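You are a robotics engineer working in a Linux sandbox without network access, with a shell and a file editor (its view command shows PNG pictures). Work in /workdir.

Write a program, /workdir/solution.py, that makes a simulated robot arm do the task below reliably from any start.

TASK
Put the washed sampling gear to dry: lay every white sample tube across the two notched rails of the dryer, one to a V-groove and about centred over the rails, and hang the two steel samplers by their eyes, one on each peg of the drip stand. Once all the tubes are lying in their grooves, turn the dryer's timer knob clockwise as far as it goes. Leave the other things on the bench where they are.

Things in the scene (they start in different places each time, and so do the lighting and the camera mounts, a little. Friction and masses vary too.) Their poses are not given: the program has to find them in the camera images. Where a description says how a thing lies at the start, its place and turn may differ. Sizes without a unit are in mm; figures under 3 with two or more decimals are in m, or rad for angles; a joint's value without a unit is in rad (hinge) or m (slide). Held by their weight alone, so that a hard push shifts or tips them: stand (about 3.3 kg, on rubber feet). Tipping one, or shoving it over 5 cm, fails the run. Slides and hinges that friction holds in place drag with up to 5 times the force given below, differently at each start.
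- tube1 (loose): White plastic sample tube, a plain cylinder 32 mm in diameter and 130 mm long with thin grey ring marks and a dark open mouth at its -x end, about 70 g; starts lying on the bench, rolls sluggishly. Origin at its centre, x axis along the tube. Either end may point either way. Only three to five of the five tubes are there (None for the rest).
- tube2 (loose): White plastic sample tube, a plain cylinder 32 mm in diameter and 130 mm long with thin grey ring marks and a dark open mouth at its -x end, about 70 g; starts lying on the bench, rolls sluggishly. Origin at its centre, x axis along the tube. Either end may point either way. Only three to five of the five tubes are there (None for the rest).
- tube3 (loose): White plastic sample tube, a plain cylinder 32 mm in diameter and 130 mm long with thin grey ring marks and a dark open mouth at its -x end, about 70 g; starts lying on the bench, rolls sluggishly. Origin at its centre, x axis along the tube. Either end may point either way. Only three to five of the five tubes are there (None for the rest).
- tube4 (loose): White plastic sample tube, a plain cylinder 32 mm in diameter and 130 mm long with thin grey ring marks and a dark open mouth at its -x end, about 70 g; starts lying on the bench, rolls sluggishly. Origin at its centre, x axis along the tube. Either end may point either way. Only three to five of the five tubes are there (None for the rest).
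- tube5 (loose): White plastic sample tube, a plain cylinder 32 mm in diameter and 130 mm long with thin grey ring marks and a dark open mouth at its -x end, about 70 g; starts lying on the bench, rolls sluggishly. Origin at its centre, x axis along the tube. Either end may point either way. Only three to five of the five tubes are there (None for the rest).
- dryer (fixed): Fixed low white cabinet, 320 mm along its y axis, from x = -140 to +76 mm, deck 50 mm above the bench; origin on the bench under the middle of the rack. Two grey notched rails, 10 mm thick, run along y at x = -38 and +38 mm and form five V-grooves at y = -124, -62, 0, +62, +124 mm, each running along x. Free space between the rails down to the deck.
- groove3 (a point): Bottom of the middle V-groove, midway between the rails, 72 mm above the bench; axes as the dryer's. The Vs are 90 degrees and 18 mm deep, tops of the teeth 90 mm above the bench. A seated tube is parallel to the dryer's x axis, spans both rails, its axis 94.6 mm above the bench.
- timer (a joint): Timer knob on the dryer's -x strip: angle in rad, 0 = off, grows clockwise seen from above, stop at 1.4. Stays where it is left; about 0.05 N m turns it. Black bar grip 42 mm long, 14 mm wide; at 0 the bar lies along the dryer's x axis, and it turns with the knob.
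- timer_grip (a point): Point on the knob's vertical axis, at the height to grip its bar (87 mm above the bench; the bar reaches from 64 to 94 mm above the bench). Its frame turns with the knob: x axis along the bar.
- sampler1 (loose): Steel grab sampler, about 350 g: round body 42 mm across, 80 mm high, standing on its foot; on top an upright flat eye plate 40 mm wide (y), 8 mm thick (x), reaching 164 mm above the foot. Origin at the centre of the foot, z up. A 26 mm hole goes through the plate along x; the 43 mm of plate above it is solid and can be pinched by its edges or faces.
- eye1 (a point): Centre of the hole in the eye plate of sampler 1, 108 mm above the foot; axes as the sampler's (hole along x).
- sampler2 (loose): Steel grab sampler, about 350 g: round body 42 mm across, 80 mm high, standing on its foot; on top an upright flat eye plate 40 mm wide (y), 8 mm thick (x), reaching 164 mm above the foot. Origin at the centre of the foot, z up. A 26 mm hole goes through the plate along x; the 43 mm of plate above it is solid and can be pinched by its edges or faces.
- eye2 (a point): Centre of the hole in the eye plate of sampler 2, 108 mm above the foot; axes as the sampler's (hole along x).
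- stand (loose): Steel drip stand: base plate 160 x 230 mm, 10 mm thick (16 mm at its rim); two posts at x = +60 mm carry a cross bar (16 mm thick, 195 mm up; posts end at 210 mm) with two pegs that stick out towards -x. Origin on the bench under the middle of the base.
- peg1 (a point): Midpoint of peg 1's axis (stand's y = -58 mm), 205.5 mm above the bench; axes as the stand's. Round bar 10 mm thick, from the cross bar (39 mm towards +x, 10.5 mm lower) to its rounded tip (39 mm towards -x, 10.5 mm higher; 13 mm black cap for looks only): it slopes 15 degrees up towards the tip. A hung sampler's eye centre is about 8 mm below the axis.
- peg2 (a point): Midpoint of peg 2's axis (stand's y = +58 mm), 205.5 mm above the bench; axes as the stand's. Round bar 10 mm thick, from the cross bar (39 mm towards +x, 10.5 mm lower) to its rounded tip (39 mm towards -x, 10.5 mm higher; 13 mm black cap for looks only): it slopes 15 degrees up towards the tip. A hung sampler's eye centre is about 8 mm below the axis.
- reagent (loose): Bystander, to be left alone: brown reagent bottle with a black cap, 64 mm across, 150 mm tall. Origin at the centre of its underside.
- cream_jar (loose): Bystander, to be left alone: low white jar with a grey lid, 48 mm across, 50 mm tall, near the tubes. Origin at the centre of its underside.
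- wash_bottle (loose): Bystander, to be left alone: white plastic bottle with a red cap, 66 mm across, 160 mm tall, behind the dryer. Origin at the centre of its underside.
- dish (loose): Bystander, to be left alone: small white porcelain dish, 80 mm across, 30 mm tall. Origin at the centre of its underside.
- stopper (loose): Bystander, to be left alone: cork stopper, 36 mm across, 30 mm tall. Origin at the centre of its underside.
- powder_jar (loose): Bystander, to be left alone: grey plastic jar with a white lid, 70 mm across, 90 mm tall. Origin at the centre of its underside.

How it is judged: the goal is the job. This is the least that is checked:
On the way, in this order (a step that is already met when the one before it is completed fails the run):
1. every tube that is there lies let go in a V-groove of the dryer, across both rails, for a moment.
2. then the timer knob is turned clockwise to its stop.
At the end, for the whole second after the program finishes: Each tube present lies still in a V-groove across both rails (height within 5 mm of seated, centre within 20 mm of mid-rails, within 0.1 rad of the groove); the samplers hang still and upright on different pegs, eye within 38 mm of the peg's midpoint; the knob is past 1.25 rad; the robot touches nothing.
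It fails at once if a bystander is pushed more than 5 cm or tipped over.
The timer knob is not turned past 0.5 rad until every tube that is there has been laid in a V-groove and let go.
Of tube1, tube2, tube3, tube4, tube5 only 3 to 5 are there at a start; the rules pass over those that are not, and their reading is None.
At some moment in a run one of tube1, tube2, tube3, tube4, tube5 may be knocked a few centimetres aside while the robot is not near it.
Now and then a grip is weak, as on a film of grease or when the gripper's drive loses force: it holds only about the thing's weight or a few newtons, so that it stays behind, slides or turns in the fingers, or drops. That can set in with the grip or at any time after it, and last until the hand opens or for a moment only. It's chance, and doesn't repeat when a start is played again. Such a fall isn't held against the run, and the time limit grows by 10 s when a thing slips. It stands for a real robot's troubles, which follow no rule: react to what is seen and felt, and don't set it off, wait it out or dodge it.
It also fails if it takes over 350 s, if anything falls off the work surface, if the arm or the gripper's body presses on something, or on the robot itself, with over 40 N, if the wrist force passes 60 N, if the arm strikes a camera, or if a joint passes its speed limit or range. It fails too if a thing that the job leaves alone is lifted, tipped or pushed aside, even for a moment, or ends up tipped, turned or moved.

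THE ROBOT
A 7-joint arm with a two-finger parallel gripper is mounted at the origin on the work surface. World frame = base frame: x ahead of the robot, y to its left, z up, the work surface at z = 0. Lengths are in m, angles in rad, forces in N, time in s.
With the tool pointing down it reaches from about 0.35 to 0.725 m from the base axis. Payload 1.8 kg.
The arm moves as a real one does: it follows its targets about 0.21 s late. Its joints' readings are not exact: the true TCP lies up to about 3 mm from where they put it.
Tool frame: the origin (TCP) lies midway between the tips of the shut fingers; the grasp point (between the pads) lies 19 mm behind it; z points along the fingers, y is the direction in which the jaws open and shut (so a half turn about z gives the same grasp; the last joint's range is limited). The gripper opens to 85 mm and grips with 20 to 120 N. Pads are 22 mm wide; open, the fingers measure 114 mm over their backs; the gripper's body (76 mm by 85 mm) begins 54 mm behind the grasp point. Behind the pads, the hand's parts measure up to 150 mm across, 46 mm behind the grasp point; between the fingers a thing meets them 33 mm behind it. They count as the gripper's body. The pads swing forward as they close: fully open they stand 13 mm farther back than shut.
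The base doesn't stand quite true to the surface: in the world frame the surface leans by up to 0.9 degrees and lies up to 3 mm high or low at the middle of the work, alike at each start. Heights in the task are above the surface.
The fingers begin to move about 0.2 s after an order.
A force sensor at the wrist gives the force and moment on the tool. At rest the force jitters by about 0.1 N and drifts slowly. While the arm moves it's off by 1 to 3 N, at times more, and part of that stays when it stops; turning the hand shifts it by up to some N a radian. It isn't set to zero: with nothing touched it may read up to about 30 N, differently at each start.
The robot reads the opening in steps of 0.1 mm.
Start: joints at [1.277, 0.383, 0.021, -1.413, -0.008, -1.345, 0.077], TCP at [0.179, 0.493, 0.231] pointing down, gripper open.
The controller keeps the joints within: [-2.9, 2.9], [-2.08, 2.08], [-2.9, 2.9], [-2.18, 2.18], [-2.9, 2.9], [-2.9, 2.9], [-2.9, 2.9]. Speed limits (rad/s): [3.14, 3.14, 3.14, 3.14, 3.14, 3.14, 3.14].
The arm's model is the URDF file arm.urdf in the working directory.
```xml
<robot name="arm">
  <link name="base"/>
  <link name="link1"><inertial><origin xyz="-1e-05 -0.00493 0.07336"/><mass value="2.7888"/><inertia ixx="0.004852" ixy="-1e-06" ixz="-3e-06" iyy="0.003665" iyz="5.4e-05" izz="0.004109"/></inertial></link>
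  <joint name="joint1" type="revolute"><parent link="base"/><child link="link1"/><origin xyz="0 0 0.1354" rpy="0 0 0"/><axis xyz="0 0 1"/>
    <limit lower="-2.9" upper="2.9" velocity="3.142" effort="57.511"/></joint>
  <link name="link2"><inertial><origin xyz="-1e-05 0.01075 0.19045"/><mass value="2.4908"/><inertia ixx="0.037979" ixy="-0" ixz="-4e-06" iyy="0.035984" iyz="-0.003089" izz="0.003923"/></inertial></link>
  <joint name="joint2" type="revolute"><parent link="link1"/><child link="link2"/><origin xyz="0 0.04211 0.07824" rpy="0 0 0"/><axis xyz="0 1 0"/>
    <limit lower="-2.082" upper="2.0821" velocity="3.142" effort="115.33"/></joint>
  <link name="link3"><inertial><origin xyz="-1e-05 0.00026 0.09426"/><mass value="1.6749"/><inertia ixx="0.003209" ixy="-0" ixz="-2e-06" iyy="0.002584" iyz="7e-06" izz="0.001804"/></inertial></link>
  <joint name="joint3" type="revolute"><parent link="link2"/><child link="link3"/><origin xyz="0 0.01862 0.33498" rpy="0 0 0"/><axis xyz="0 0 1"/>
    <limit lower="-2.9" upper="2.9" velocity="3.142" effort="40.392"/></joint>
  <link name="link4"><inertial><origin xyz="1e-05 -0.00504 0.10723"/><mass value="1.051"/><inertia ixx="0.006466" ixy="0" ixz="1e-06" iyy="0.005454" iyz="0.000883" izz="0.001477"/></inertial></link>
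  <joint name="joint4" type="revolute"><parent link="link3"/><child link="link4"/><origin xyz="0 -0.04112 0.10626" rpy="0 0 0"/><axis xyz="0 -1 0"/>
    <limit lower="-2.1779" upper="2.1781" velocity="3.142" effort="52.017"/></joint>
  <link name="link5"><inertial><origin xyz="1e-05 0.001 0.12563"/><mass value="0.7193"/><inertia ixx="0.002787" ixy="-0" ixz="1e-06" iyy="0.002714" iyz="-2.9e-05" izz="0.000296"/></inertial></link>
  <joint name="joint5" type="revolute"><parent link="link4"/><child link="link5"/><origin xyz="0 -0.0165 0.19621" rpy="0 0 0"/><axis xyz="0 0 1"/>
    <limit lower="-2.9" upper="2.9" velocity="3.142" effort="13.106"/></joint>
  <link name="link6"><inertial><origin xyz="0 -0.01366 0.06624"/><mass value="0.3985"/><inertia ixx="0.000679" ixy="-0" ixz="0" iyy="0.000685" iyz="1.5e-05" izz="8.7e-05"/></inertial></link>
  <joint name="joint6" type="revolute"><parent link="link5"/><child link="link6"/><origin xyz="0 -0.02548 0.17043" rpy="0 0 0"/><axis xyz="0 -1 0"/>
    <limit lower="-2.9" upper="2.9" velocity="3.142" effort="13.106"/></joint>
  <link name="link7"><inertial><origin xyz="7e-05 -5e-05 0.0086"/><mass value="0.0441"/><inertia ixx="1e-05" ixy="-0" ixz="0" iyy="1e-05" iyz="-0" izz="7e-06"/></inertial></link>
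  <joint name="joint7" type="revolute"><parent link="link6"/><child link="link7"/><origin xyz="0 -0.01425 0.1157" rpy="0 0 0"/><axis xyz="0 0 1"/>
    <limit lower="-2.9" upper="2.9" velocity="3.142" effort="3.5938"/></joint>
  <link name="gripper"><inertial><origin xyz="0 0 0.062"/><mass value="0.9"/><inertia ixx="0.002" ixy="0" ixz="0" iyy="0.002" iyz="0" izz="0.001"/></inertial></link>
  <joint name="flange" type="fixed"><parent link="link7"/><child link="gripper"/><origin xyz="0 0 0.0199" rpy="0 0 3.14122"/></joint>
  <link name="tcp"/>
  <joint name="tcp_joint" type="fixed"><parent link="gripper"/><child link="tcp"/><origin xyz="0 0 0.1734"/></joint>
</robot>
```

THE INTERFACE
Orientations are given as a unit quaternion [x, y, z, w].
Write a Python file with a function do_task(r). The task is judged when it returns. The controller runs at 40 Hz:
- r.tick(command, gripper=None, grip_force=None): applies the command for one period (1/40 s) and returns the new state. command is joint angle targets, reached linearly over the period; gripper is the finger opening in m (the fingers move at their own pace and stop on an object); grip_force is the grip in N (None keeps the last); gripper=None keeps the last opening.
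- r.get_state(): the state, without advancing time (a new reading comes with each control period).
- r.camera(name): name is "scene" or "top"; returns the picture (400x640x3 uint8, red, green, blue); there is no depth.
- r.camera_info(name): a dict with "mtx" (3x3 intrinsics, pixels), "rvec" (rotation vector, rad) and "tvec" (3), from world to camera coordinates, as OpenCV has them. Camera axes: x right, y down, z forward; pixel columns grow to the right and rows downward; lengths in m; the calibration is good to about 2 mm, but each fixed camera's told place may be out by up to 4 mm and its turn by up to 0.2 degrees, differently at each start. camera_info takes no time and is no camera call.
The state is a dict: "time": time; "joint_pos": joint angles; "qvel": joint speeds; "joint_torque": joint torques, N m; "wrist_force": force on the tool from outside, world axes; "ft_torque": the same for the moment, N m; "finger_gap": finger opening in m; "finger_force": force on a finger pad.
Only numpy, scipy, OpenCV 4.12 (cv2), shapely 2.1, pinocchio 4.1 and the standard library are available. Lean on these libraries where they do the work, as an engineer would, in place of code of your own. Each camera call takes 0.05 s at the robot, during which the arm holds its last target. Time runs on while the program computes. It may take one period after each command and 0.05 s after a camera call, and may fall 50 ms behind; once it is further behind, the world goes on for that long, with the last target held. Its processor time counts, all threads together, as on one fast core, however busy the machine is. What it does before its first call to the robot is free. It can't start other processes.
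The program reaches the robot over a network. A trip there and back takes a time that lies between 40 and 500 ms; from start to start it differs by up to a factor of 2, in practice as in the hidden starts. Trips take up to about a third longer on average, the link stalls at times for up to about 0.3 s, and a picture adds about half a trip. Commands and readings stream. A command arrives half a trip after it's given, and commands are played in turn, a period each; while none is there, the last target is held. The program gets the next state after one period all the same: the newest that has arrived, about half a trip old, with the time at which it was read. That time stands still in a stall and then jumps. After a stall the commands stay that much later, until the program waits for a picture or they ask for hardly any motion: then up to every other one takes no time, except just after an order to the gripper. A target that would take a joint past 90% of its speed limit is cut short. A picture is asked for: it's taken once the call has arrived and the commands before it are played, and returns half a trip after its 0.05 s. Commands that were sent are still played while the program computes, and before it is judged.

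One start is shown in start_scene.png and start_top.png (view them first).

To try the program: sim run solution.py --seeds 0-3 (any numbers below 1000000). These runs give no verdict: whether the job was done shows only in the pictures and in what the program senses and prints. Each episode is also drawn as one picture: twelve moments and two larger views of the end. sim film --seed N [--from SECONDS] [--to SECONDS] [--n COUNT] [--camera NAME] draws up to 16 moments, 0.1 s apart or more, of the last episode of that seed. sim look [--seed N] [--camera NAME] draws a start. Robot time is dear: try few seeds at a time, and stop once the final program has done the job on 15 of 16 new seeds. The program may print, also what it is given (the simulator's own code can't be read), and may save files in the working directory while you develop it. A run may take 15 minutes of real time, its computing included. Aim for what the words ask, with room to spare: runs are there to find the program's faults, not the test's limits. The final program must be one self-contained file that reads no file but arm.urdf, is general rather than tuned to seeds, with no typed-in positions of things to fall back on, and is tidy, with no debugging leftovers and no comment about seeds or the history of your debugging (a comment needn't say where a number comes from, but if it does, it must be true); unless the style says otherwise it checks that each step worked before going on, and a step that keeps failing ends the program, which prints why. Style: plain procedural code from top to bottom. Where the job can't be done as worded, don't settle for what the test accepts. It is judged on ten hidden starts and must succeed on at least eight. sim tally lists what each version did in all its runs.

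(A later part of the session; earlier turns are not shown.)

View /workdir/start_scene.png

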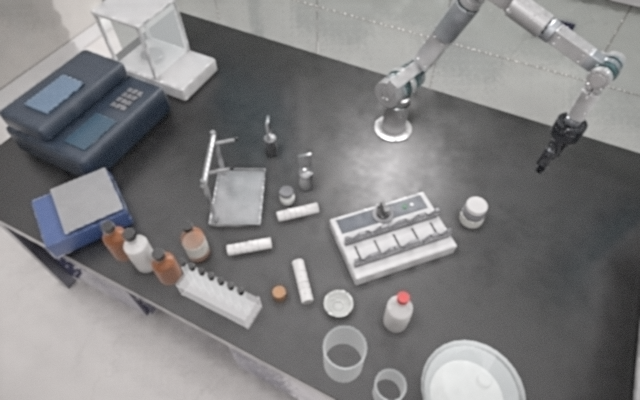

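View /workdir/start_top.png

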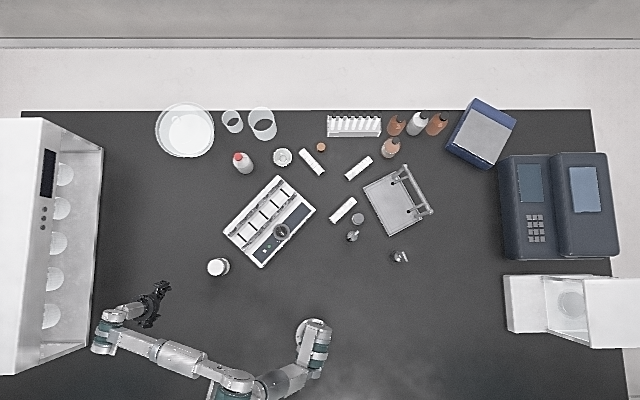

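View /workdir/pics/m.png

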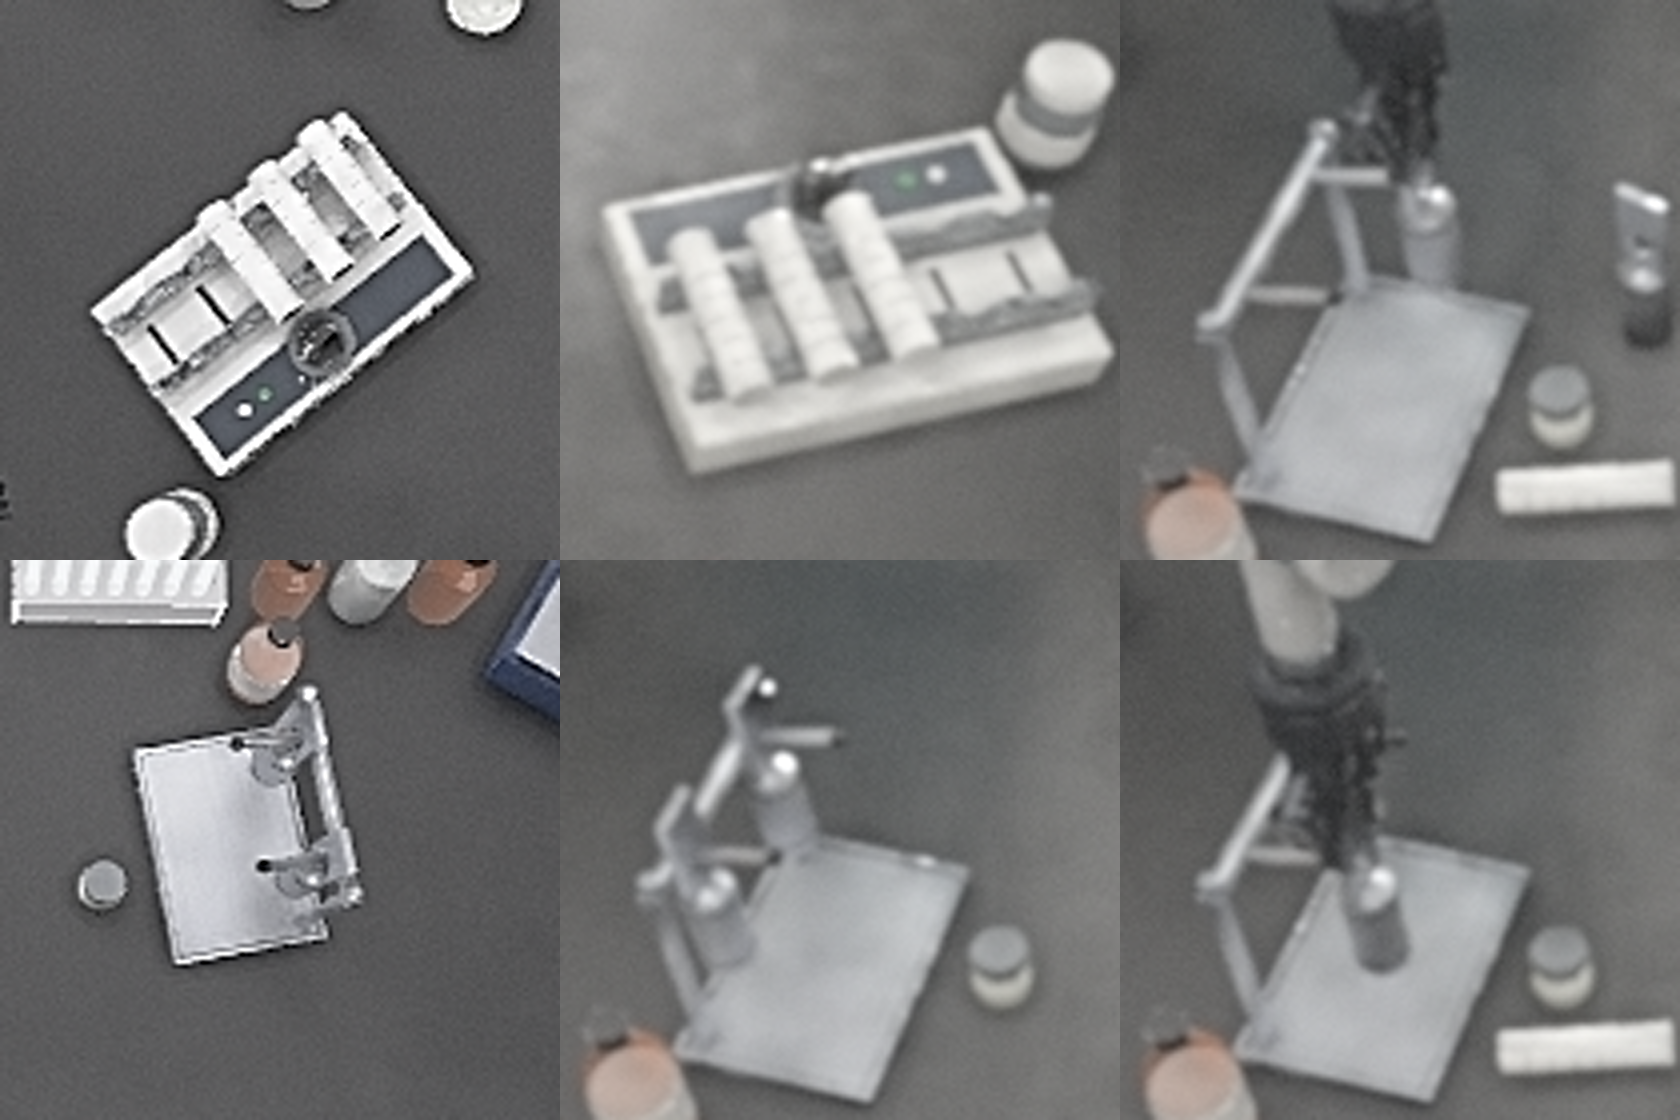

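```bash
cd /workdir; cat > dev/drops.py <<'E'


def do_task(r):
    arm = connect(r); scene = survey(r)
    rng = np.random.default_rng(int(abs(scene["dryer"][0]) * 1e6))
    stand, dryer = scene["stand"], scene["dryer"]
    for k, sampler in enumerate(list(scene["samplers"])):
        position = np.r_[sampler[:2], SAMPLER_GRIP]
        tick(arm, gap=0.06)
        travel(arm, obstacles(scene), position + 0.05 * UP, pointing_down(hand_yaw(position, sampler[3])))
        move(arm, position, speed=0.05); settle(arm); set_fingers(arm, 0.03, 60, 0.06)
        goal = place(stand, peg_point(PEGS[k], -0.058)) + 0.016 * UP
        move(arm, np.r_[position[:2], goal[2] + 0.06 * (k == 0)])
        start = hand_pose(arm)[0]; when = rng.uniform(0.0, 0.5) if k == 0 else 2
        def stop():
            p = hand_pose(arm)[0]
            if np.linalg.norm(p - start) > when * np.linalg.norm(goal - start): tick(arm, gap=0.044)
        move(arm, np.r_[goal[:2], start[2]], pointing_down(hand_yaw(goal, stand[3])), 0.15, stop=stop)
        set_fingers(arm, 0.044); wait(arm, 1)
        move(arm, hand_pose(arm)[0] + 0.03 * UP)
        look(arm, scene)
    scene["samplers"] = []
    for k in range(3):
        scene["tubes"] = find_bench_tubes(look(arm, scene), dryer)
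        tube, plan = max(((tube, plan_tube_grasp(scene, tube)) for tube in scene["tubes"]), key=lambda pair: pair[1][0])
        _, position, gap, along = plan
        tick(arm, gap=gap)
        travel(arm, obstacles(scene), position + 0.035 * UP, pointing_down(hand_yaw(position, tube[3])))
        move(arm, position, speed=0.04); settle(arm); set_fingers(arm, 0.02, 40)
        spot = [(rng.uniform(-.04, .04), rng.uniform(0, .13)), (rng.uniform(-.09, .04), rng.uniform(-.12, 0)), (rng.uniform(-.05, .05), -.17)][k]
        p = place(dryer, (*spot, 0.125))
        travel(arm, obstacles(scene, tube), p, pointing_down(hand_yaw(p, dryer[3] + rng.uniform(-.8, .8))), 0.015)
        settle(arm); set_fingers(arm, 0.05); move(arm, p + 0.03 * UP)
    look(arm, scene)
E
cat solution.py dev/drops.py dev/wrap.py > dev/x.py; time sim run dev/x.py --seeds 1-4
```

```text
seed 1: ran (71.58 s, 4.11 s of it while the program computed)
  peaks (forces smoothed over 0.04 s; joint_speed as a share of its limit): {'wrist_N': 6.18, 'joint_speed': 0.58}
  printed:
    data/run002_46531.pkl
seed 2: ran (70.79 s, 4.09 s of it while the program computed)
  peaks (forces smoothed over 0.04 s; joint_speed as a share of its limit): {'wrist_N': 6.38, 'joint_speed': 0.59}
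  printed:
    data/run004_1094.pkl
seed 3: ran (70.28 s, 4.32 s of it while the program computed)
  peaks (forces smoothed over 0.04 s; joint_speed as a share of its limit): {'wrist_N': 5.91, 'joint_speed': 0.57}
  printed:
    data/run001_38130.pkl
seed 4: ran (70.95 s, 4.34 s of it while the program computed)
  peaks (forces smoothed over 0.04 s; joint_speed as a share of its limit): {'wrist_N': 6.43, 'joint_speed': 0.59}
  printed:
    data/run003_22488.pkl
seed 1 drawn, picture: /workdir/pics/film_20_1.png
seed 2 drawn, picture: /workdir/pics/film_20_2.png
seed 3 drawn, picture: /workdir/pics/film_20_3.png
seed 4 drawn, picture: /workdir/pics/film_20_4.png
4 run

real	9m4.514s
user	0m0.072s
sys	0m0.044s
```

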